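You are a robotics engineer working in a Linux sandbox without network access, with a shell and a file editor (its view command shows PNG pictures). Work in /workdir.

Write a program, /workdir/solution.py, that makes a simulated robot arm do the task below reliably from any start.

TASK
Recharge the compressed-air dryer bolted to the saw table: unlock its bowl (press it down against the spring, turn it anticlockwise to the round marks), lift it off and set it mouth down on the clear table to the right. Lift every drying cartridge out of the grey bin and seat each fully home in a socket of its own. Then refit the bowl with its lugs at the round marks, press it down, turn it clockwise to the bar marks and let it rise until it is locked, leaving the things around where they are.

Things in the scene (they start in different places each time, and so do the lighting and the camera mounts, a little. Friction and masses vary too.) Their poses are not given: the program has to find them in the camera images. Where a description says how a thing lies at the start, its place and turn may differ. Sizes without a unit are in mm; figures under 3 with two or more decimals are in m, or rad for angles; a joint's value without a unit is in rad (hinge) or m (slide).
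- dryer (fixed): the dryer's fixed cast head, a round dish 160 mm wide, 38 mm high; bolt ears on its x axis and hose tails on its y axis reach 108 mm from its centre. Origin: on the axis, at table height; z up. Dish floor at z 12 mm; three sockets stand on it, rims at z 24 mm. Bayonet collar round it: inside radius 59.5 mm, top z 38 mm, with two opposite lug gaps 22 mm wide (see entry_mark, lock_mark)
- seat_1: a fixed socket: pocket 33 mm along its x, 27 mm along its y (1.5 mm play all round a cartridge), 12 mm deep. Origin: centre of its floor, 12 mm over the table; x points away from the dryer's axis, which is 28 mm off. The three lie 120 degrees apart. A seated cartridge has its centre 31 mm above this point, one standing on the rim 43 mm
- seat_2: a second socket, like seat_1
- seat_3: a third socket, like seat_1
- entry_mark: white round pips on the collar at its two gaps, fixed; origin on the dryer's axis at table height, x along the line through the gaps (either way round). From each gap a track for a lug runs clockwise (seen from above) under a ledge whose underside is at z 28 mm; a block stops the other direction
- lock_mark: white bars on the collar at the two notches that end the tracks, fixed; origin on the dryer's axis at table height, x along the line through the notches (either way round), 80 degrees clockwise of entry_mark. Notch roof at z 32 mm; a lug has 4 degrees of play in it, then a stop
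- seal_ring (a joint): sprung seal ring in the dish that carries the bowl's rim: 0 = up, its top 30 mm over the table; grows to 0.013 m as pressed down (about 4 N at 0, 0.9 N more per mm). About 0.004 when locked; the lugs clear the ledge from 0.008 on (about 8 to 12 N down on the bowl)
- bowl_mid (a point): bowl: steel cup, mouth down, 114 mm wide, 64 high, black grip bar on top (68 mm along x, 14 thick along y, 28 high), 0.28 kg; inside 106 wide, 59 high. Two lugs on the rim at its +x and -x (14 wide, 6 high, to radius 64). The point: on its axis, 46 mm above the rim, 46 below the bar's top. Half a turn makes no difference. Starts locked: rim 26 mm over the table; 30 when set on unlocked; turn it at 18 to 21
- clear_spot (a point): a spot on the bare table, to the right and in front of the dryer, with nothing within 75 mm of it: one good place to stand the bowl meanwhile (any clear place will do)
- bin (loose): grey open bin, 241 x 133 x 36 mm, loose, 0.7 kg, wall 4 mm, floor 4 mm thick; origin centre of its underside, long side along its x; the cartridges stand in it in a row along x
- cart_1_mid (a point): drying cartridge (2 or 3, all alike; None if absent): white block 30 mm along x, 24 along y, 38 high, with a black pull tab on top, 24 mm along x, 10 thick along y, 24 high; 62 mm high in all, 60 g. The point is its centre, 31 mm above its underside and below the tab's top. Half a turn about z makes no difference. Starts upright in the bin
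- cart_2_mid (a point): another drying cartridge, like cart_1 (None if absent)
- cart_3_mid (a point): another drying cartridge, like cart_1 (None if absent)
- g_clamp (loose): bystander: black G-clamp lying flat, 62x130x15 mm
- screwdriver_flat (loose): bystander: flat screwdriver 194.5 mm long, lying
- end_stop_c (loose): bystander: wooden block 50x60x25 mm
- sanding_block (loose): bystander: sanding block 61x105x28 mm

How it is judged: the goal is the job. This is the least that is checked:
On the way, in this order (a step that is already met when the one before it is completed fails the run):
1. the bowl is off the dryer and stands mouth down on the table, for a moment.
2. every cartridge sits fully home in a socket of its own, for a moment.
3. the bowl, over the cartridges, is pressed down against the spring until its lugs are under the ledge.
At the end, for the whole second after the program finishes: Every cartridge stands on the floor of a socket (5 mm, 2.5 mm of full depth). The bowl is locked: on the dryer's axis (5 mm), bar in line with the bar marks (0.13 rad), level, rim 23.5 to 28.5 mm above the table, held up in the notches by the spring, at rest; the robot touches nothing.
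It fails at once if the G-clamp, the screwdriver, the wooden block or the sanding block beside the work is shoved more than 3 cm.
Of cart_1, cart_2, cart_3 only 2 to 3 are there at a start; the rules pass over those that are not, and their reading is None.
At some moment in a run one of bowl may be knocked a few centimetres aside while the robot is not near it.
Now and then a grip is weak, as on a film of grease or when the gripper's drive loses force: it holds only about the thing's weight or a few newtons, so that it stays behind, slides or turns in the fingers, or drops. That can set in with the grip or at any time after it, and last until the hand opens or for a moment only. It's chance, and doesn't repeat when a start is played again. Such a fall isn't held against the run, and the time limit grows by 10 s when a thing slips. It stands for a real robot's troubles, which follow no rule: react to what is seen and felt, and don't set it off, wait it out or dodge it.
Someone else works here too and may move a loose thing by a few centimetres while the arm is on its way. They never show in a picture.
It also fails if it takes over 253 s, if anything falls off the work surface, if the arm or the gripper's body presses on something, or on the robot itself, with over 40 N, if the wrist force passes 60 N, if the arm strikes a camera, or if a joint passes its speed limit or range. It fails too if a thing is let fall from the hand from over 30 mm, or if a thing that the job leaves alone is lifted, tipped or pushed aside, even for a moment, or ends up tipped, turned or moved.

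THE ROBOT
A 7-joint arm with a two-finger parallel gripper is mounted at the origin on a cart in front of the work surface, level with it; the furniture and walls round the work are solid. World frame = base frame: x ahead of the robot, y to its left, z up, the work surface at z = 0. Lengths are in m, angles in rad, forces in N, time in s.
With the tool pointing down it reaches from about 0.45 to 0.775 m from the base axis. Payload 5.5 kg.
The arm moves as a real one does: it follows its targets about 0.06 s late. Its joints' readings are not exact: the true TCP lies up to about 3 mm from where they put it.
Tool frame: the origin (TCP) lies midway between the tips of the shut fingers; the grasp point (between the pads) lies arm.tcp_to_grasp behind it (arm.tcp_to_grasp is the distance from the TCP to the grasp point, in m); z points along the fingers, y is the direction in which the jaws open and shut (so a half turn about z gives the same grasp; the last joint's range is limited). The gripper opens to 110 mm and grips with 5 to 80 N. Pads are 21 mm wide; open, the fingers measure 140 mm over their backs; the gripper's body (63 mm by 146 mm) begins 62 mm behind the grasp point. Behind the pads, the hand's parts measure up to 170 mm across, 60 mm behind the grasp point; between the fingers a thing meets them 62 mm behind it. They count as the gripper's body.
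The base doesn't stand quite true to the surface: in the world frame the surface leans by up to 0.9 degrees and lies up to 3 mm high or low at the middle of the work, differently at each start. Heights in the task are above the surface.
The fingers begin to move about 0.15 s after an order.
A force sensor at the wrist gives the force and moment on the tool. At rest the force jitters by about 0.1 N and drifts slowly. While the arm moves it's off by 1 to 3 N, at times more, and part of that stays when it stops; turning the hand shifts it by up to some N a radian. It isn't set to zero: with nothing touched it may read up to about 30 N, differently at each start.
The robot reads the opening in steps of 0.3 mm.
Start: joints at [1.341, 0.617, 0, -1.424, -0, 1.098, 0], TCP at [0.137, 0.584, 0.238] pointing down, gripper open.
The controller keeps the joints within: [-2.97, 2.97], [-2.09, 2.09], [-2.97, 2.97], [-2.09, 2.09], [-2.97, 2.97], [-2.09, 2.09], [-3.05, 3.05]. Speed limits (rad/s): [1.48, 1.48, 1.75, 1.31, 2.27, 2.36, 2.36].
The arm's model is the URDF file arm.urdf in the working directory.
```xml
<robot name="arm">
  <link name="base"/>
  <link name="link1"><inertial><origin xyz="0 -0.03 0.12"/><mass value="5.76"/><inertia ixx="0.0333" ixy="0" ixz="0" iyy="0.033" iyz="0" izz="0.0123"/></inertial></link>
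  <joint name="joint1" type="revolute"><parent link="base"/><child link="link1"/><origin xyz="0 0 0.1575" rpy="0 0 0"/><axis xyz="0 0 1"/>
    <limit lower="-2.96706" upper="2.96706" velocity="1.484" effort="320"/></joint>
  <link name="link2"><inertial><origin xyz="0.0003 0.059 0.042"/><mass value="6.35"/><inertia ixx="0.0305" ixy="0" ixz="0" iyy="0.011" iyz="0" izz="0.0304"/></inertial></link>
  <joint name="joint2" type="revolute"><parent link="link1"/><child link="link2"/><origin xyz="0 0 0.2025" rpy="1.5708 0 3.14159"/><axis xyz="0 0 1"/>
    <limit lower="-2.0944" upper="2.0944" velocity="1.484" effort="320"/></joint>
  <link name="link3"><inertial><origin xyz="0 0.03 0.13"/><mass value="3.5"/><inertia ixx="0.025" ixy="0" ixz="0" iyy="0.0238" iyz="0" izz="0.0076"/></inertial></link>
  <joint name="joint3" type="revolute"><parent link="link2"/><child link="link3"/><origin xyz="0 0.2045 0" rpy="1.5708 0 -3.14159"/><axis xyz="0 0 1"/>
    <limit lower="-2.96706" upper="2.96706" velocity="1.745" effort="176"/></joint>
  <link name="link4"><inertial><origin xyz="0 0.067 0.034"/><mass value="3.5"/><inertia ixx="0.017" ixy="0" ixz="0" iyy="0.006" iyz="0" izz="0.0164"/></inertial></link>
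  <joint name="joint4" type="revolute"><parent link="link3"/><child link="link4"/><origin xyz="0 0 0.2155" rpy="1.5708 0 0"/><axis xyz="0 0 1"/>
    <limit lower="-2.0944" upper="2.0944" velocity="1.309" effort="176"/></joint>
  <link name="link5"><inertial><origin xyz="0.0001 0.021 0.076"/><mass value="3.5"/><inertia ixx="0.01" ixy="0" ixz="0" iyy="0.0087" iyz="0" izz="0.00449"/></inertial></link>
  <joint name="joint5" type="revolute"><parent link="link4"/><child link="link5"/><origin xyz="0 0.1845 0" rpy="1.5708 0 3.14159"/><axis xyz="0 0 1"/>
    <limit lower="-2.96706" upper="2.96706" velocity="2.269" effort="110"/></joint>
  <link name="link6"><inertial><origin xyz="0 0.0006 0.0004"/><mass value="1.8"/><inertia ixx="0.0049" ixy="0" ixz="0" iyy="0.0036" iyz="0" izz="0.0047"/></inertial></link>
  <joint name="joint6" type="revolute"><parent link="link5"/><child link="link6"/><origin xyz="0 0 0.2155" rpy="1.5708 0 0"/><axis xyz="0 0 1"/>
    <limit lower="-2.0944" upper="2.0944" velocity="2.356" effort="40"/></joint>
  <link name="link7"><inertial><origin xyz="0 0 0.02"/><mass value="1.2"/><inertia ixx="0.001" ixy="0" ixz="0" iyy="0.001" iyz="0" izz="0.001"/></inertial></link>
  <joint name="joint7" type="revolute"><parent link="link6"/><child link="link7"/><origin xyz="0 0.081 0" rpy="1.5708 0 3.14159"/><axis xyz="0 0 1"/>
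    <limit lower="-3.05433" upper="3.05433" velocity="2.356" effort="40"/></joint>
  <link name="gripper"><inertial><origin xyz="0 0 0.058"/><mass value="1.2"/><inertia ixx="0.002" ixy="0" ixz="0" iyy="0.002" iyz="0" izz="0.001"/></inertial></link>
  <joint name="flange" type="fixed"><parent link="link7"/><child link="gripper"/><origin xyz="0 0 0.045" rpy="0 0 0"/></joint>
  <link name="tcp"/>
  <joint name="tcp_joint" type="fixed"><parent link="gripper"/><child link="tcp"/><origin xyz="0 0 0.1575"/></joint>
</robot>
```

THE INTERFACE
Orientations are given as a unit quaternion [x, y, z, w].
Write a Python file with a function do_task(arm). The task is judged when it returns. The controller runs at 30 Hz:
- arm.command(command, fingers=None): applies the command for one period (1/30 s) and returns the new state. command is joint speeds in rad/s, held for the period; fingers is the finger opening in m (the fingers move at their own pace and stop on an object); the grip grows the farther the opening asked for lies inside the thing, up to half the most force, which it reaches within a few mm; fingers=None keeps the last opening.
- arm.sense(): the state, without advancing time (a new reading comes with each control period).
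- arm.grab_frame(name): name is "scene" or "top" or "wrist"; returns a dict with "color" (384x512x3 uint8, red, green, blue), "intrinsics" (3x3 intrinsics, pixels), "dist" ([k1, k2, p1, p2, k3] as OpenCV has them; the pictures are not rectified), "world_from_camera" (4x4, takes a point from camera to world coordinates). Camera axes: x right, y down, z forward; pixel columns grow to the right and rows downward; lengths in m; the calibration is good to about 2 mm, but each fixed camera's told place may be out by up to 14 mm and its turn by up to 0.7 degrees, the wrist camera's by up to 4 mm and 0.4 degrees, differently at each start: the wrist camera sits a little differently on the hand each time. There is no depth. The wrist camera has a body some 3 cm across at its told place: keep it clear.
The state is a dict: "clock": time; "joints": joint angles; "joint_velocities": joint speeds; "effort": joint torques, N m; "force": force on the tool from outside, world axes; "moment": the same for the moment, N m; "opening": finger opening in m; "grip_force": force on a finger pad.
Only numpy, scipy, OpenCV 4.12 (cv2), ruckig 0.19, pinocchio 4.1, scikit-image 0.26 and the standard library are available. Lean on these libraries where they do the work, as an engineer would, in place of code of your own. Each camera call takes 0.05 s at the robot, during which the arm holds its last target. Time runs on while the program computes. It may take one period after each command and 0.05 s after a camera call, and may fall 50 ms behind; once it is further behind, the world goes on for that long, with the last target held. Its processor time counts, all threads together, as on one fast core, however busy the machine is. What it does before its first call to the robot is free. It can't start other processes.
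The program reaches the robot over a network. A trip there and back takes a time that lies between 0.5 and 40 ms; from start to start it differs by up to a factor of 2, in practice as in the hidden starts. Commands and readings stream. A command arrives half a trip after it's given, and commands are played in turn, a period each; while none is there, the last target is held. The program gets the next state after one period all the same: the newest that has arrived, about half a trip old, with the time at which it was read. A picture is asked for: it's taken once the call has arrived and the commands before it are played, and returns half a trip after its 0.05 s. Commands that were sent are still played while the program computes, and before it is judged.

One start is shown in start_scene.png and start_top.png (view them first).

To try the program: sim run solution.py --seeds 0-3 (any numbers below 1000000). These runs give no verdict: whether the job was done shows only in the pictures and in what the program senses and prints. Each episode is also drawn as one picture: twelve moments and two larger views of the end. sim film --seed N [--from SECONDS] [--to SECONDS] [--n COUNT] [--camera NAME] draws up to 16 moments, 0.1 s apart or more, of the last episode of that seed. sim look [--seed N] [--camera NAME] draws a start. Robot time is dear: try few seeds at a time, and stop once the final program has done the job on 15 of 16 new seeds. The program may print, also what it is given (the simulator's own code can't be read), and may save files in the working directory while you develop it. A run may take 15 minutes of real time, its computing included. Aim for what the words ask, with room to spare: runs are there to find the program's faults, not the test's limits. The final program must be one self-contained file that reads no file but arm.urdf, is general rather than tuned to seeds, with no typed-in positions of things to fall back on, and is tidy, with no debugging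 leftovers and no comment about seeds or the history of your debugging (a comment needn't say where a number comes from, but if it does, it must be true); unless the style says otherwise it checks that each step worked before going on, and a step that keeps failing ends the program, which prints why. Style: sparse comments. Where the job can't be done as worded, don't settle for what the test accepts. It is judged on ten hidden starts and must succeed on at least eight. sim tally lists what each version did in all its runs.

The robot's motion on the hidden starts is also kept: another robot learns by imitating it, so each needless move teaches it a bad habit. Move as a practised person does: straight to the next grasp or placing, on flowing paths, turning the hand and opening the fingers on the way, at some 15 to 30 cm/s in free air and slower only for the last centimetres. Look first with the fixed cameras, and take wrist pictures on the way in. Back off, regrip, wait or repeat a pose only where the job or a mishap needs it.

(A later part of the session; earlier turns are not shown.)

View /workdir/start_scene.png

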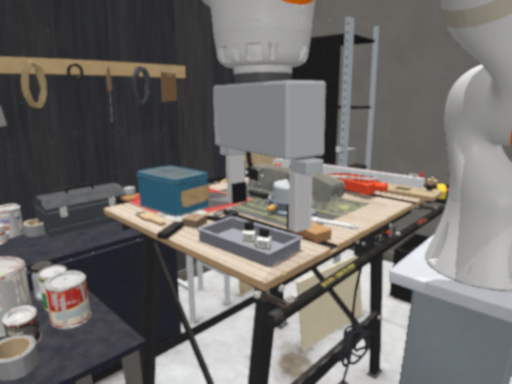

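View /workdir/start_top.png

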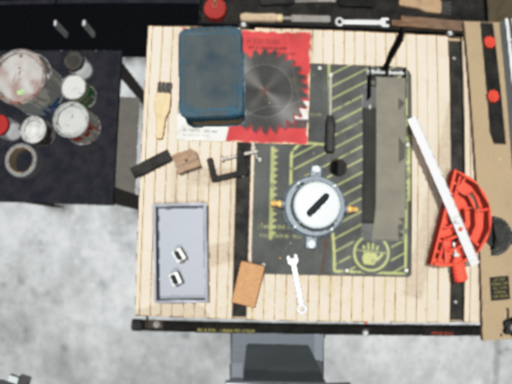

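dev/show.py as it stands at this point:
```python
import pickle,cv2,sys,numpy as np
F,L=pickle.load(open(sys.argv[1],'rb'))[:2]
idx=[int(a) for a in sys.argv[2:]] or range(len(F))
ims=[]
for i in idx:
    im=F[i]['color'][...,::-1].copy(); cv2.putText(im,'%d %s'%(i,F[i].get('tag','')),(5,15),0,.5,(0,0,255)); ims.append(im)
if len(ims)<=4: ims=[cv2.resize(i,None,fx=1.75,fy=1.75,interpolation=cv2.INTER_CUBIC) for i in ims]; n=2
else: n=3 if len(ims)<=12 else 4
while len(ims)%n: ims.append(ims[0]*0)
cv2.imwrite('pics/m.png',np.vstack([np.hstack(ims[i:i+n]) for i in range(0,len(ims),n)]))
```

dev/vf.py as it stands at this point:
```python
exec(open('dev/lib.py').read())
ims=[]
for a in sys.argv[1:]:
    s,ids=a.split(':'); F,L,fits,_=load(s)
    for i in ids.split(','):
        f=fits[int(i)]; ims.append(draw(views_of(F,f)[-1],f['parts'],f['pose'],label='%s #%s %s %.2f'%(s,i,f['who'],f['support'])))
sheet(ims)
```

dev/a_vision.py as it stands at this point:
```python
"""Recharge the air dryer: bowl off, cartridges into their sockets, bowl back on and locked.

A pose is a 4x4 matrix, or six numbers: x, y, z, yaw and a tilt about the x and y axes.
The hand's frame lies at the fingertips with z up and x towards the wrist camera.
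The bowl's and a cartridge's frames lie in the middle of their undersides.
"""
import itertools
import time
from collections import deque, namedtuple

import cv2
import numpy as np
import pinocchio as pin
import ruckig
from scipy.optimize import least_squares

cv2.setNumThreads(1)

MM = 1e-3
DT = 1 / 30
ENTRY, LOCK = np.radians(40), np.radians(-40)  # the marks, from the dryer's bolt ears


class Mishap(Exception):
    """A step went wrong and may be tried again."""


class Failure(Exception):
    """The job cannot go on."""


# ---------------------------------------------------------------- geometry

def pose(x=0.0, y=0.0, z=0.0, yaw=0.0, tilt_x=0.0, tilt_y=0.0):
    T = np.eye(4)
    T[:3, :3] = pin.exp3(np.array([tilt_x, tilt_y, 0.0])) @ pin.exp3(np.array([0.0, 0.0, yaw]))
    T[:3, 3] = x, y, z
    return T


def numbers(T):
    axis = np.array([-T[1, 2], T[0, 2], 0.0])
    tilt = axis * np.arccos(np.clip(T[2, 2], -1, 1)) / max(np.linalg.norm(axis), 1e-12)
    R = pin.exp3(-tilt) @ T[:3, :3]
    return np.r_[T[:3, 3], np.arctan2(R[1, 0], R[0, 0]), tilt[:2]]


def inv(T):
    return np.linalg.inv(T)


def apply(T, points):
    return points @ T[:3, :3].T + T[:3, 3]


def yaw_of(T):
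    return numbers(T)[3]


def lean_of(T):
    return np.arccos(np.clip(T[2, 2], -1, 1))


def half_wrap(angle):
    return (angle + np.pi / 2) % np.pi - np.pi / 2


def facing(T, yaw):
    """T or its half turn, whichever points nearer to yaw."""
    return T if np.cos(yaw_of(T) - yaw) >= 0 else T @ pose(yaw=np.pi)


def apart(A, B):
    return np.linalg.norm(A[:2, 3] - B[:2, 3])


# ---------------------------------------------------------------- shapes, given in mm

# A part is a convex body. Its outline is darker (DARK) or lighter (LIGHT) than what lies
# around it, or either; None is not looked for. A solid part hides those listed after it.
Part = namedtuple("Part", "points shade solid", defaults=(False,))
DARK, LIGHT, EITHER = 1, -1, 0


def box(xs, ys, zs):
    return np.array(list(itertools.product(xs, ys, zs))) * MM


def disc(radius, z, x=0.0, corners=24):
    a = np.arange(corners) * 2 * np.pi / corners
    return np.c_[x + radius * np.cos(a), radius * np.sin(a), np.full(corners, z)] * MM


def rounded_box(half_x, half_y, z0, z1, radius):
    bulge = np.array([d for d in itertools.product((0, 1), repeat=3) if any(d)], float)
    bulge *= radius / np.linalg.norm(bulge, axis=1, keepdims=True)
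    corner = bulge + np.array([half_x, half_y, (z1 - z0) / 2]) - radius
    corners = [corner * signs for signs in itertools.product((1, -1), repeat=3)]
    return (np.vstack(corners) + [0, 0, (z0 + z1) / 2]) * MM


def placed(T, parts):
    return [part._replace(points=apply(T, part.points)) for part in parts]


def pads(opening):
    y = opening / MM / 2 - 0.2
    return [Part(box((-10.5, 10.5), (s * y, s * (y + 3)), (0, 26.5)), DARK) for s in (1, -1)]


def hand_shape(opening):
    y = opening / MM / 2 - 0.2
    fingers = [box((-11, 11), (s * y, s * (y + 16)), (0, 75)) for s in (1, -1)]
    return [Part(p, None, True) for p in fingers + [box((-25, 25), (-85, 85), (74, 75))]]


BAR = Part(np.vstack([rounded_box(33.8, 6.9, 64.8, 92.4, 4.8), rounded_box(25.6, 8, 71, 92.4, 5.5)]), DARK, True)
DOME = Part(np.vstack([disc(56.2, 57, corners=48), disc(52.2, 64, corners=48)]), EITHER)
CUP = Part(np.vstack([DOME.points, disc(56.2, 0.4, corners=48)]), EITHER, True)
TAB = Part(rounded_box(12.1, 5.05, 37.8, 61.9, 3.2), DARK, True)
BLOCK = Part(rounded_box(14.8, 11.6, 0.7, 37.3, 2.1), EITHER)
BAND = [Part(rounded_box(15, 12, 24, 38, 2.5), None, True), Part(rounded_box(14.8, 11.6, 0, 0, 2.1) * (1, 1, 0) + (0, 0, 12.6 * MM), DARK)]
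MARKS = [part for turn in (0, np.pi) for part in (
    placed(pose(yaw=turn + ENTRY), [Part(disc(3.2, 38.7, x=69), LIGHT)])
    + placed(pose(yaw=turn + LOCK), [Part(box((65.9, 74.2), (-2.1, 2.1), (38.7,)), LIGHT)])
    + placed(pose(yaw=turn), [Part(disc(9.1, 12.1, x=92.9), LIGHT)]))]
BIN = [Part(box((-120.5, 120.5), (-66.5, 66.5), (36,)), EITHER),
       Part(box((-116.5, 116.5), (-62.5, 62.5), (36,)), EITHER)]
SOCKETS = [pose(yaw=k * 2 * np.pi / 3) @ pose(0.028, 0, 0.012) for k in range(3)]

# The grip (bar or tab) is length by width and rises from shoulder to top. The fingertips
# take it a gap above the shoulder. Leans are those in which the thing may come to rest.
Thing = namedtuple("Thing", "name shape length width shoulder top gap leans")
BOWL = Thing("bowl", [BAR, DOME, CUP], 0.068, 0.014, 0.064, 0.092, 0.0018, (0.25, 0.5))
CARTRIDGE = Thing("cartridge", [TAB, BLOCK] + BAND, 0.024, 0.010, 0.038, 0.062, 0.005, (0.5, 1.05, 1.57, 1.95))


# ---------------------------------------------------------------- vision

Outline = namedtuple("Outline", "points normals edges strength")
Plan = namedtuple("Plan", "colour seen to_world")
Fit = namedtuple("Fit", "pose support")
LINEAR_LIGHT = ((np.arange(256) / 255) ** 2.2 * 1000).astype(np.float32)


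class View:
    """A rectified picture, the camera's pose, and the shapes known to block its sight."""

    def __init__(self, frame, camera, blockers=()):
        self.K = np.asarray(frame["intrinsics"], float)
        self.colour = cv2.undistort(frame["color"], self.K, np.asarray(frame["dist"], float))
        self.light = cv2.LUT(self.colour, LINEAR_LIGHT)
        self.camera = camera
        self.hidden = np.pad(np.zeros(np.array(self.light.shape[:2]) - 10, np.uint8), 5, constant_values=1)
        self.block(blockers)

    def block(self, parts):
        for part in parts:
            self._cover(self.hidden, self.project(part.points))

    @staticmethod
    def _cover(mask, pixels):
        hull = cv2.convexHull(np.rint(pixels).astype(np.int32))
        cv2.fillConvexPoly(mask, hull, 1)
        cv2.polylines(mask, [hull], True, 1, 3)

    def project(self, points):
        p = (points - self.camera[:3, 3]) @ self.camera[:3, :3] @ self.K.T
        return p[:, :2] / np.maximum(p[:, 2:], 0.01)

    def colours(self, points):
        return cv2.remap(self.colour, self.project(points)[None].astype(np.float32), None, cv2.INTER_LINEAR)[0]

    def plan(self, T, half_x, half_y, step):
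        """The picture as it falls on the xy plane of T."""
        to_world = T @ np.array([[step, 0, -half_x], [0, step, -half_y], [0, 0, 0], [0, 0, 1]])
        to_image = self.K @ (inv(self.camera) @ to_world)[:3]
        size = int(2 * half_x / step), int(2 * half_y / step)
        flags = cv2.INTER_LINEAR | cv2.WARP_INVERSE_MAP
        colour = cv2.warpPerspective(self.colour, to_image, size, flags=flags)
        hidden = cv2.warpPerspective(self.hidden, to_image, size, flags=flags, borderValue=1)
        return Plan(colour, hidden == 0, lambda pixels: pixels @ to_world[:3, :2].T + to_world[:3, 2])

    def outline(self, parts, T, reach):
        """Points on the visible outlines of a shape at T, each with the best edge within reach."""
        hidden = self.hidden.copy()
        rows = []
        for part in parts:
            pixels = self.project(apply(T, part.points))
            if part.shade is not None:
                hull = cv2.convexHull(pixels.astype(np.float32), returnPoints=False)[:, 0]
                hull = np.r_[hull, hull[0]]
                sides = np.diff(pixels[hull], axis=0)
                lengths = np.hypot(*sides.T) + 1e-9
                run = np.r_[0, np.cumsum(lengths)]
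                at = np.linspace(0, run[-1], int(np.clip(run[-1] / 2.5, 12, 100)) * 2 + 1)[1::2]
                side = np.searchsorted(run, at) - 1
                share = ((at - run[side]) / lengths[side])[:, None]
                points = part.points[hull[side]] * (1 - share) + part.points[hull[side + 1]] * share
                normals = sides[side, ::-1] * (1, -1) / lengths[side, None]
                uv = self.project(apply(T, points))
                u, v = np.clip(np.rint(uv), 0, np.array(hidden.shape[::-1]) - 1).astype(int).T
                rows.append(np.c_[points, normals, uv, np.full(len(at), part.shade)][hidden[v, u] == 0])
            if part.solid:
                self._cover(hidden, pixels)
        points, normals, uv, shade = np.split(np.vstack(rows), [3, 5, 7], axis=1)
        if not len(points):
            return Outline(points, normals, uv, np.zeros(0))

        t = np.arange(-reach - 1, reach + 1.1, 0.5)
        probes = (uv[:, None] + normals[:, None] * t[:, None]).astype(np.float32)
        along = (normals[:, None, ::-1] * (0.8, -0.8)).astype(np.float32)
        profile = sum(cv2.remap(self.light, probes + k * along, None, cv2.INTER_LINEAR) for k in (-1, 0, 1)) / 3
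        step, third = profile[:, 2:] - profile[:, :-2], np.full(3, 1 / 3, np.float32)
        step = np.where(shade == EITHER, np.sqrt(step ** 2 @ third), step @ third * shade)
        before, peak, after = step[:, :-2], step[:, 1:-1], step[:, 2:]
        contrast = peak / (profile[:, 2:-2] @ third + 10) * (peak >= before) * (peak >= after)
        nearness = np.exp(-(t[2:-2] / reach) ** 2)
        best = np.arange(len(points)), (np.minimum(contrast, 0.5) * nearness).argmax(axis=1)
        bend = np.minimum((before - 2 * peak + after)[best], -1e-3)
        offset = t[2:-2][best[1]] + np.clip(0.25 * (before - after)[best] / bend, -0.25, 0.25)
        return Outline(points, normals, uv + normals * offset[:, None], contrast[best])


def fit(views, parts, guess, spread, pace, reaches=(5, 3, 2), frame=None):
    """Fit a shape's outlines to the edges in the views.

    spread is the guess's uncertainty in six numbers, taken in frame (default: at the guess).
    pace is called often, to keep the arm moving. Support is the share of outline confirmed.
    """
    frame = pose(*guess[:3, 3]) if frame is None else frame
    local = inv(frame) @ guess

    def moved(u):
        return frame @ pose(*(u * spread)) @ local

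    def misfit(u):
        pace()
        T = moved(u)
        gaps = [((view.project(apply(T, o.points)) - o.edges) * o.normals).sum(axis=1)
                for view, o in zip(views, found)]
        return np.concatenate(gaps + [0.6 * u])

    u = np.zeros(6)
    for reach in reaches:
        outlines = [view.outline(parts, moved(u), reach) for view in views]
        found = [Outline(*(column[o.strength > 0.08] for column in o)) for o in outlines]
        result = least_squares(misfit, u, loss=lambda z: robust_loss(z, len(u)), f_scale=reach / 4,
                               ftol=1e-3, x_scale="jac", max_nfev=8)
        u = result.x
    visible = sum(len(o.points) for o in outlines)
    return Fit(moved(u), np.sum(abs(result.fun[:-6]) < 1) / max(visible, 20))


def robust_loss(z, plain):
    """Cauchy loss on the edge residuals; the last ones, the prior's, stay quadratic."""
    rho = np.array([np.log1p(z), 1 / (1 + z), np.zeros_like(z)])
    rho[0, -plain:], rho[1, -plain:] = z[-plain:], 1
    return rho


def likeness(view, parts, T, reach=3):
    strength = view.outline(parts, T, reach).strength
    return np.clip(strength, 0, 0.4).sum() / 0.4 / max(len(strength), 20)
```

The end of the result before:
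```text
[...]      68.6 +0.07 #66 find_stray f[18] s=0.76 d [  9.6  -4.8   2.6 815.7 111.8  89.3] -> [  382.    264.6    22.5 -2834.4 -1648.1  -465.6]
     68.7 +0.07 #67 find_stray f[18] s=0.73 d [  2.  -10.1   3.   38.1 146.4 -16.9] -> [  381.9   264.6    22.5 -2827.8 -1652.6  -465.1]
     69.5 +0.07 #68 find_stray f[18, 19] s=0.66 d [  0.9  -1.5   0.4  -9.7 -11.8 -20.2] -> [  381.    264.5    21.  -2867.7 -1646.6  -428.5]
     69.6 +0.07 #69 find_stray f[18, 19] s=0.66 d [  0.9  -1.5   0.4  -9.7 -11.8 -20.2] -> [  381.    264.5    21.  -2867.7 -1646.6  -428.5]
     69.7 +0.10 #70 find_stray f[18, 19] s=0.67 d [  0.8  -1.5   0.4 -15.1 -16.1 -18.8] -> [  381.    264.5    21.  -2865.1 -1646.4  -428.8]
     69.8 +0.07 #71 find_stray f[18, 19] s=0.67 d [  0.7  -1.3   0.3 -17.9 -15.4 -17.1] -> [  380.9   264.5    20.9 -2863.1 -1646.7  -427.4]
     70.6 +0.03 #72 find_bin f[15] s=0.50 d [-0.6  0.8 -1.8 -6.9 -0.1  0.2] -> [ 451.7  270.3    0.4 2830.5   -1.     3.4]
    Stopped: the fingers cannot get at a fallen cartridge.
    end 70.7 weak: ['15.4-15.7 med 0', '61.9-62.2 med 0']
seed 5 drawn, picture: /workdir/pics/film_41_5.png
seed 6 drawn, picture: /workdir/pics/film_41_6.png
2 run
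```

```bash
cd /workdir; mkdir -p data/drop; cp data/run5.pkl data/drop/5a.pkl; cp data/run6.pkl data/drop/6a.pkl; python3 dev/show.py data/run5.pkl 6 7 9 10 11 12 15 16 24 25 26 5; cp pics/m.png pics/m2.png; python3 dev/vf.py 5:37,45,50,63,41,89,90,91 6:14,20,28,39,17,66,71,72
```

View /workdir/pics/m2.png

View /workdir/pics/m.png

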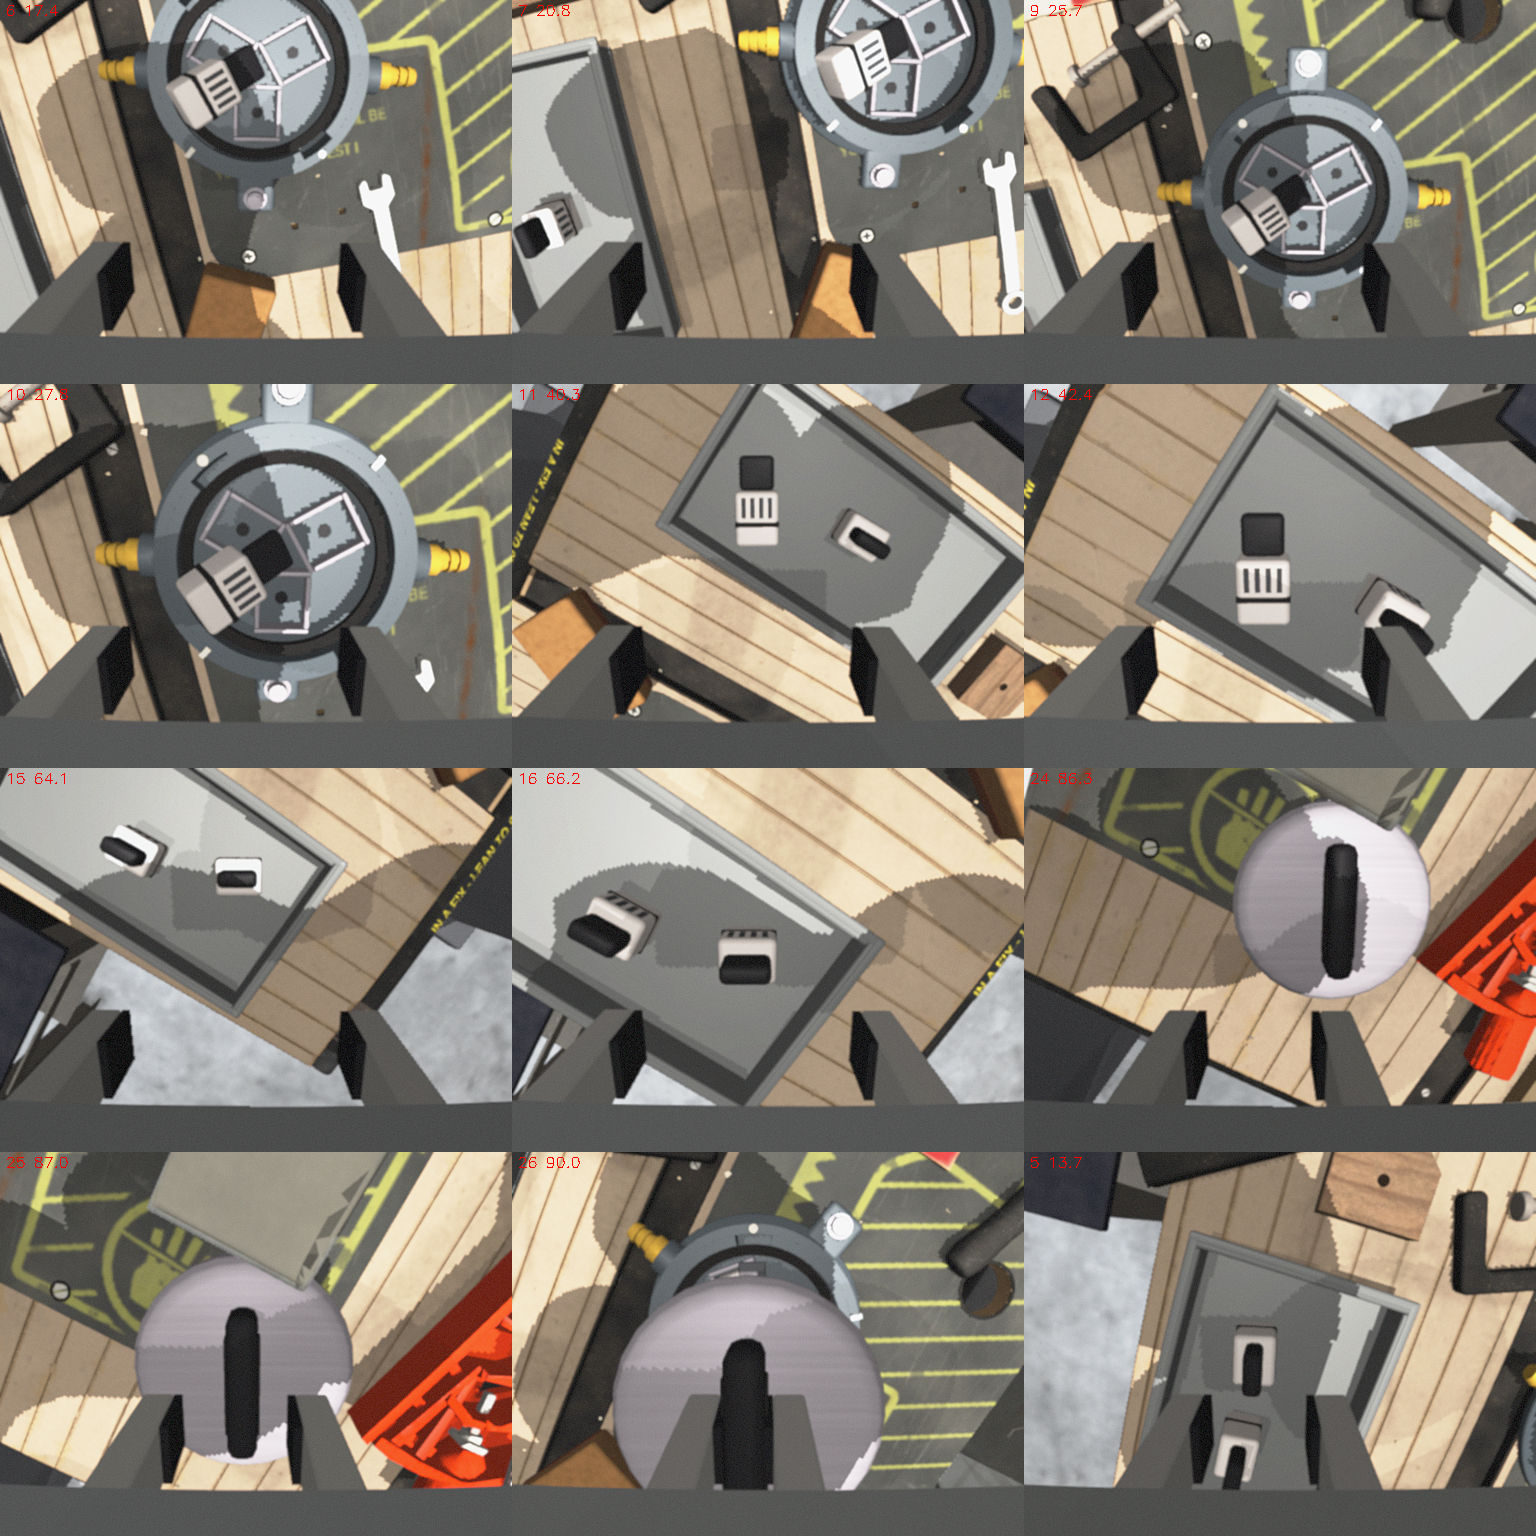

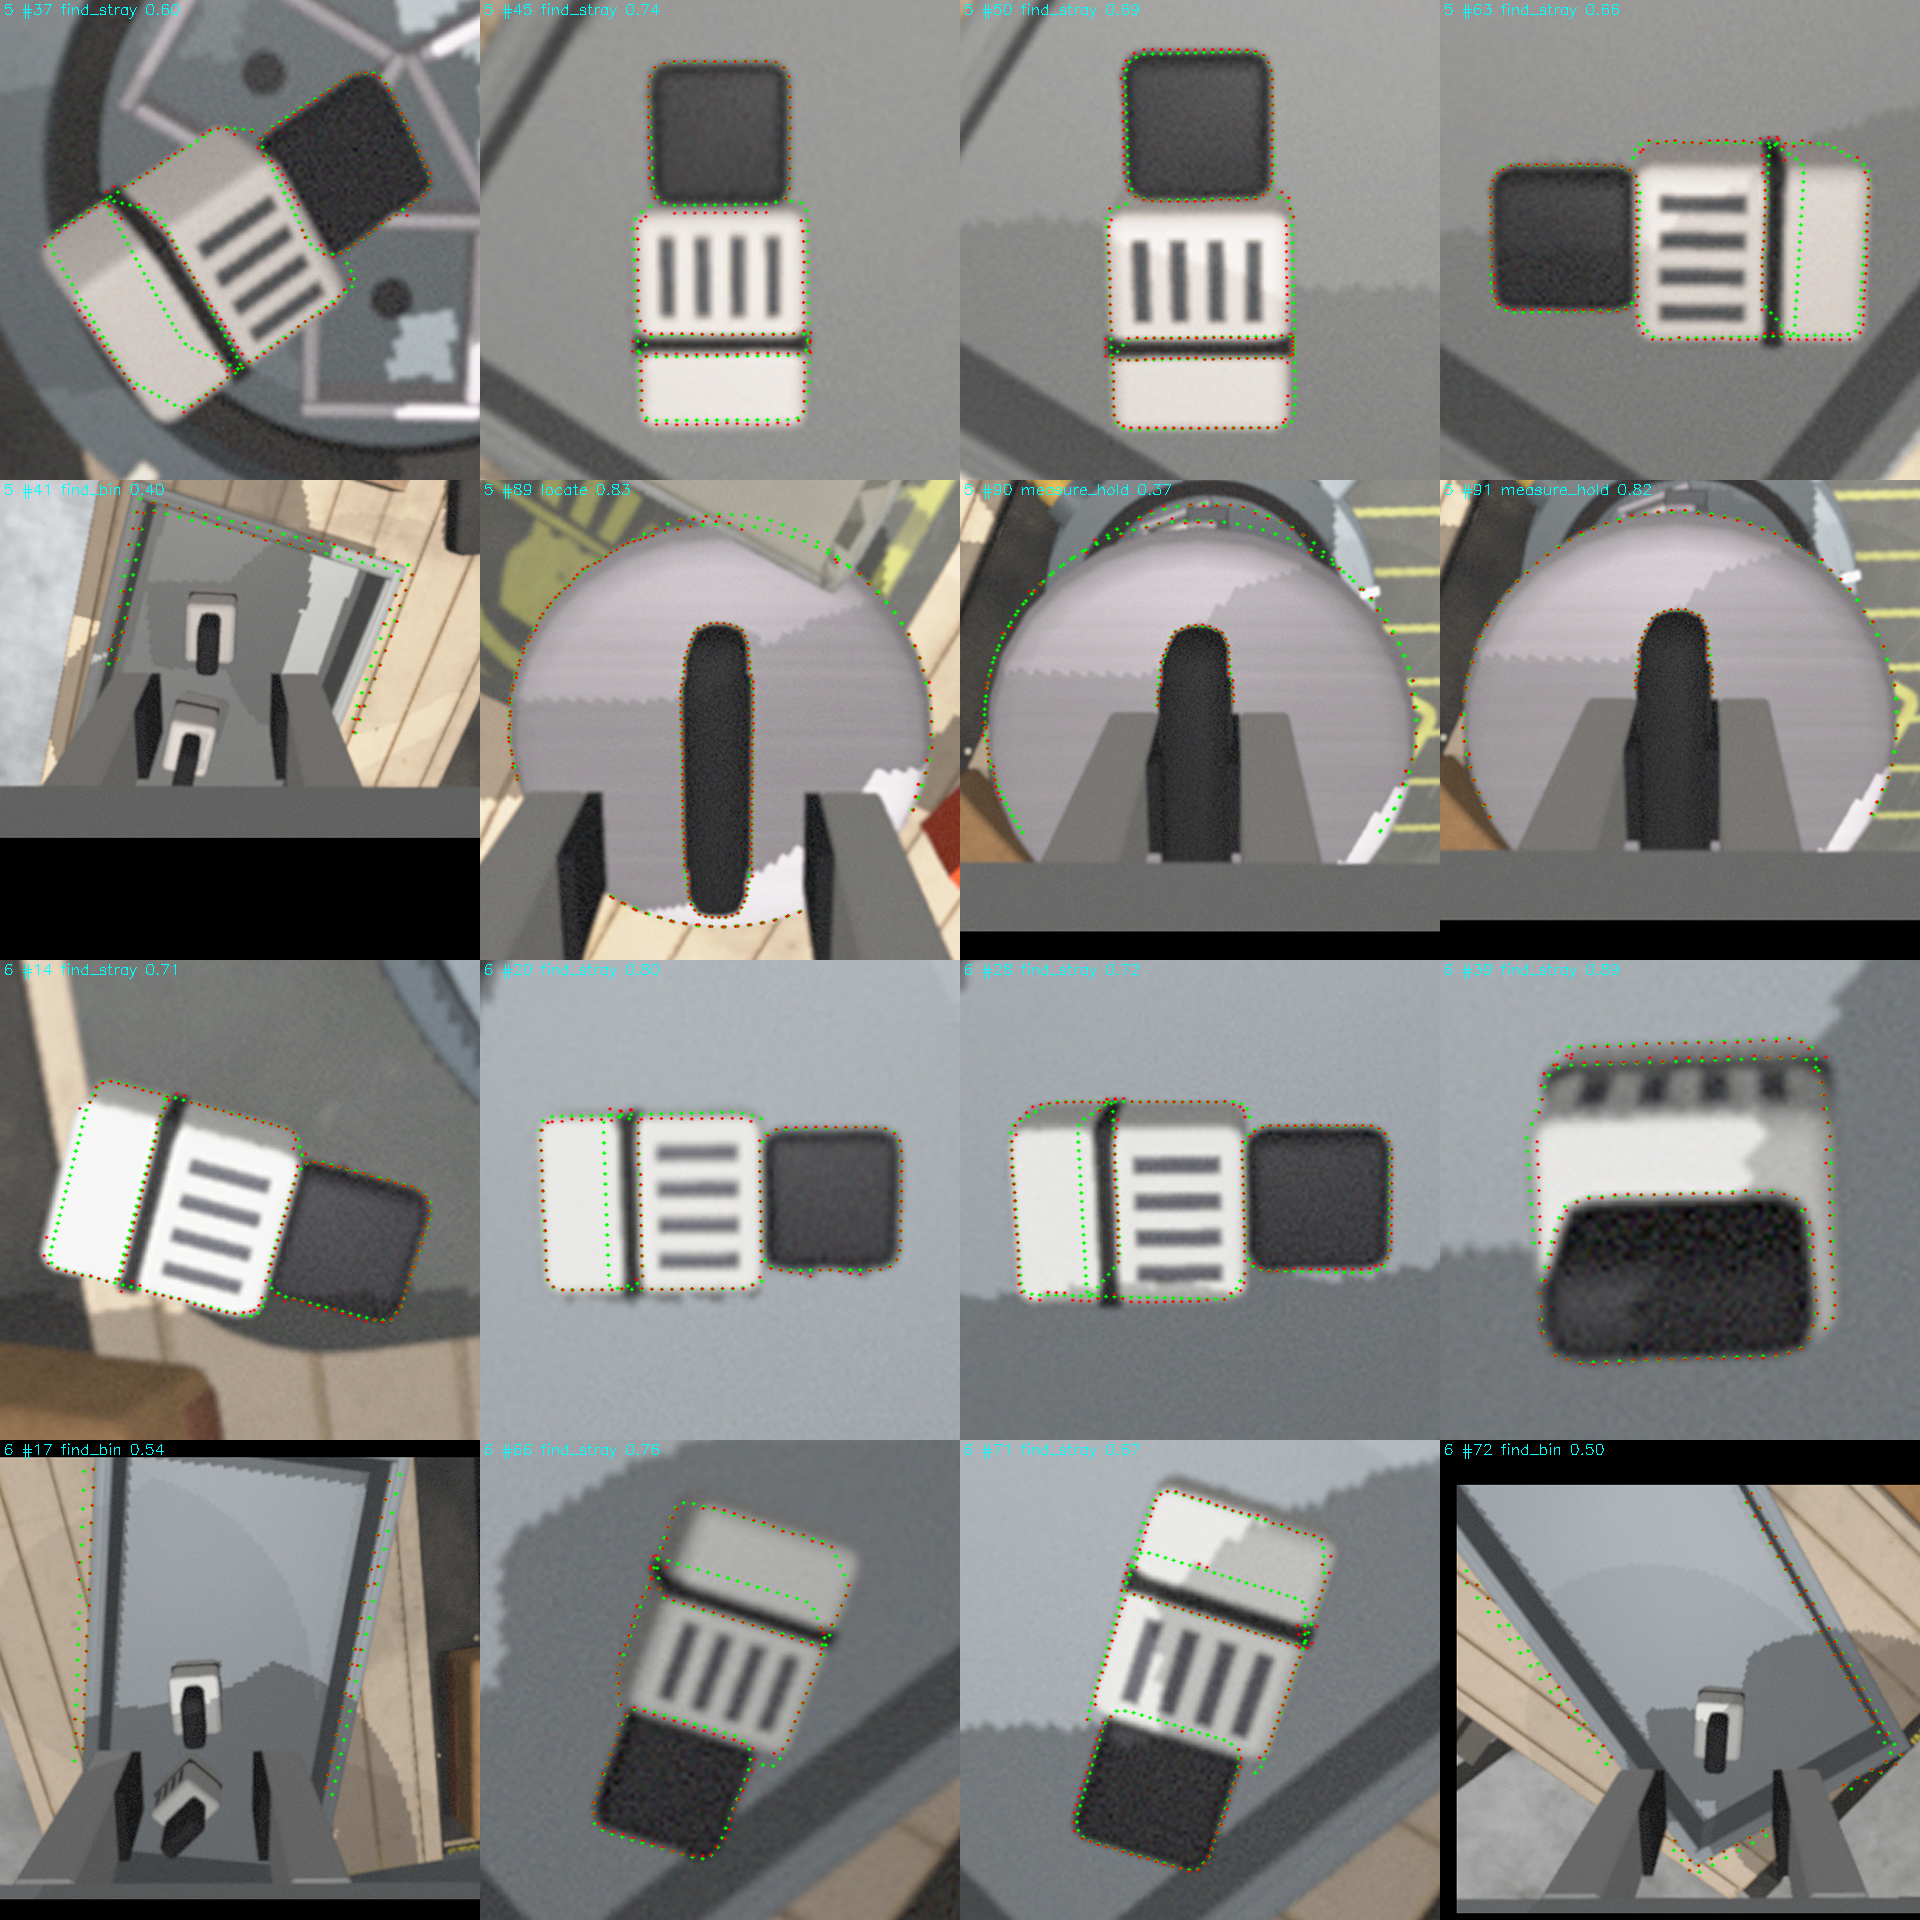

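```bash
cd /workdir; python3 - <<'E'
exec(open('dev/ed.py').read())
rep('a_vision',
'''# A part is a convex body. Its outline is darker (DARK) or lighter (LIGHT) than what lies
# around it, or either; None is not looked for. A solid part hides those listed after it.
Part = namedtuple("Part", "points shade solid", defaults=(False,))''',
'''# A part is a convex body. It is darker (DARK) or lighter (LIGHT) than what lies around it, or
# either. A solid part hides those listed after it; one with a face shows only from that side.
Part = namedtuple("Part", "points shade solid face", defaults=(False, None))''',
'''BAND = [Part(rounded_box(15, 12, 24, 38, 2.5), None, True), Part(rounded_box(14.8, 11.6, 0, 0, 2.1) * (1, 1, 0) + (0, 0, 12.6 * MM), DARK)]
''','''BAND = ([Part(box((15.2 * s,), (-12, 12), (12.5, 15.3)), DARK, face=(s, 0, 0)) for s in (1, -1)]
        + [Part(box((-15, 15), (12.2 * s,), (12.5, 15.3)), DARK, face=(0, s, 0)) for s in (1, -1)])
VENTS = [Part(box((x - 1.2, x + 1.2), (11.7 * s,), (19, 33)), DARK, face=(0, s, 0))
         for x in (-9, -3, 3, 9) for s in (1, -1)]
''',
"[TAB, BLOCK] + BAND,","[TAB, BLOCK] + BAND + VENTS,",
'''        for part in parts:
            pixels = self.project(apply(T, part.points))
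            if part.shade is not None:
''','''        for part in self.in_sight(parts, T):
            pixels = self.project(apply(T, part.points))
            if part.shade is not None:
''',
'''    def outline(self''','''    def in_sight(self, parts, T):
        eye = (self.camera[:3, 3] - T[:3, 3]) @ T[:3, :3]
        eye /= np.linalg.norm(eye)
        return [part for part in parts if part.face is None or eye @ part.face > 0.25]

    def outline(self''')
E
cat > dev/t.py <<'E'
__name__='x'
exec(open('dev/shape.py').read())
def cart(s):
    return [TAB,BLOCK]+[Part(box((s[0]*k,),(-s[2],s[2]),(s[4],s[5])),DARK,face=(k,0,0)) for k in (1,-1)]+[Part(box((-s[3],s[3]),(s[1]*k,),(s[4],s[5])),DARK,face=(0,k,0)) for k in (1,-1)]+[Part(box((x*s[6]-s[7],x*s[6]+s[7]),(s[8]*k,),(s[9],s[10])),DARK,face=(0,k,0)) for x in (-1.5,-.5,.5,1.5) for k in (1,-1)]
items=[]
for name,ids in (('5a',(37,50)),('6a',(14,28,39,71))):
    F,L,fits,info=pickle.load(open('data/drop/%s.pkl'%name,'rb'))
    for i in ids:
        f=fits[i]; V=views_of(F,f); c=pose(*apply(f['pose'],np.array([0,0,.031])))
        rs=[fit(V,CARTRIDGE.shape,c@pose(0,0,0,0,a,b)@inv(c)@f['pose'],np.array([.01,.01,.01,.2,.2,.2]),lambda:0,reaches=(9,6,4,2),frame=c) for a in (-.2,0,.2) for b in (-.2,0,.2)]
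        r=max(rs,key=lambda r:r.support); print(name,i,[round(r.support,2) for r in rs],numbers(r.pose)*1e3,lean_of(r.pose))
        for v in V: items.append((v,r.pose,np.array([.0005,.0005,.0003,.01,.01,.01]),c))
items+=collect('cart')
s,Ts=shapefit(items,cart,[15.2,12.2,12,15,12.5,15.3,6,1.2,11.7,19,33],[.5,.5,1,1,1,1,.5,.5,.5,1,1])
ims=[draw(i[0],cart(s),T) for i,T in zip(items,Ts)]; ims=ims[1:12:2]+ims[12:14]
items=[]
F,L,fits,info=pickle.load(open('data/drop/5a.pkl','rb'))
def binp(s): return [Part(box((-s[0],s[0]),(-s[1],s[1]),(s[2],)),EITHER)]
P=fits[41]['pose']
for i in (41,45,50,68,76):
    v=views_of(F,fits[i])[-1]; pl=v.plan(P@pose(z=.036),.14,.09,.0005); ims.append(cv2.resize(np.pad(pl.colour[...,::-1],((100,100),(0,0),(0,0))),(480,480)))
    for k in (-120,-110,110,120): cv2.line(ims[-1],(int(240+k*480/280),0),(int(240+k*480/280),479),(0,0,255))
    for k in (-60,60): cv2.line(ims[-1],(0,int(240+k*480/280)),(479,int(240+k*480/280)),(0,0,255))
sheet(ims[:12])
E
python3 dev/t.py
```

View /workdir/pics/m.png

```text
5a 37 [np.float64(0.72), np.float64(0.56), np.float64(0.56), np.float64(0.72), np.float64(0.72), np.float64(0.57), np.float64(0.72), np.float64(0.66), np.float64(0.44)] [ 578.56   87.61   47.62  650.5  1851.65  653.89] 1.9637192526663059
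5a 50 [np.float64(0.75), np.float64(0.76), np.float64(0.49), np.float64(0.76), np.float64(0.76), np.float64(0.76), np.float64(0.76), np.float64(0.76), np.float64(0.75)] [  460.22   262.37    19.43 -2588.06 -1398.57  -908.62] 1.6678062485349787
6a 14 [np.float64(0.81), np.float64(0.81), np.float64(0.81), np.float64(0.8), np.float64(0.81), np.float64(0.81), np.float64(0.8), np.float64(0.8), np.float64(0.63)] [ 470.06  104.49   17.18 -421.01 1492.39 -665.46] 1.6340366907492694
6a 28 [np.float64(0.72), np.float64(0.72), np.float64(0.56), np.float64(0.72), np.float64(0.71), np.float64(0.72), np.float64(0.72), np.float64(0.72), np.float64(0.73)] [ 492.43  281.69   24.13  182.54 1639.62  316.75] 1.669938606688021
6a 39 [np.float64(0.88), np.float64(0.77), np.float64(0.85), np.float64(0.76), np.float64(0.77), np.float64(0.77), np.float64(0.76), np.float64(0.76), np.float64(0.35)] [463.36 264.4    7.52 758.9    3.32  -7.84] 0.008515393808026541
6a 71 [np.float64(0.53), np.float64(0.53), np.float64(0.52), np.float64(0.75), np.float64(0.75), np.float64(0.75), np.float64(0.75), np.float64(0.74), np.float64(0.76)] [  380.8    263.2     16.03 -2903.64 -1510.64  -368.51] 1.5549345795452467
Traceback (most recent call last):
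  File "/workdir/dev/t.py", line 14, in <module>
    s,Ts=shapefit(items,cart,[15.2,12.2,12,15,12.5,15.3,6,1.2,11.7,19,33],[.5,.5,1,1,1,1,.5,.5,.5,1,1])
         ~~~~~~~~^^^^^^^^^^^^^^^^^^^^^^^^^^^^^^^^^^^^^^^^^^^^^^^^^^^^^^^^^^^^^^^^^^^^^^^^^^^^^^^^^^^^^^
  File "<string>", line 16, in shapefit
  File "<string>", line 214, in outline
ValueError: need at least one array to concatenate
```

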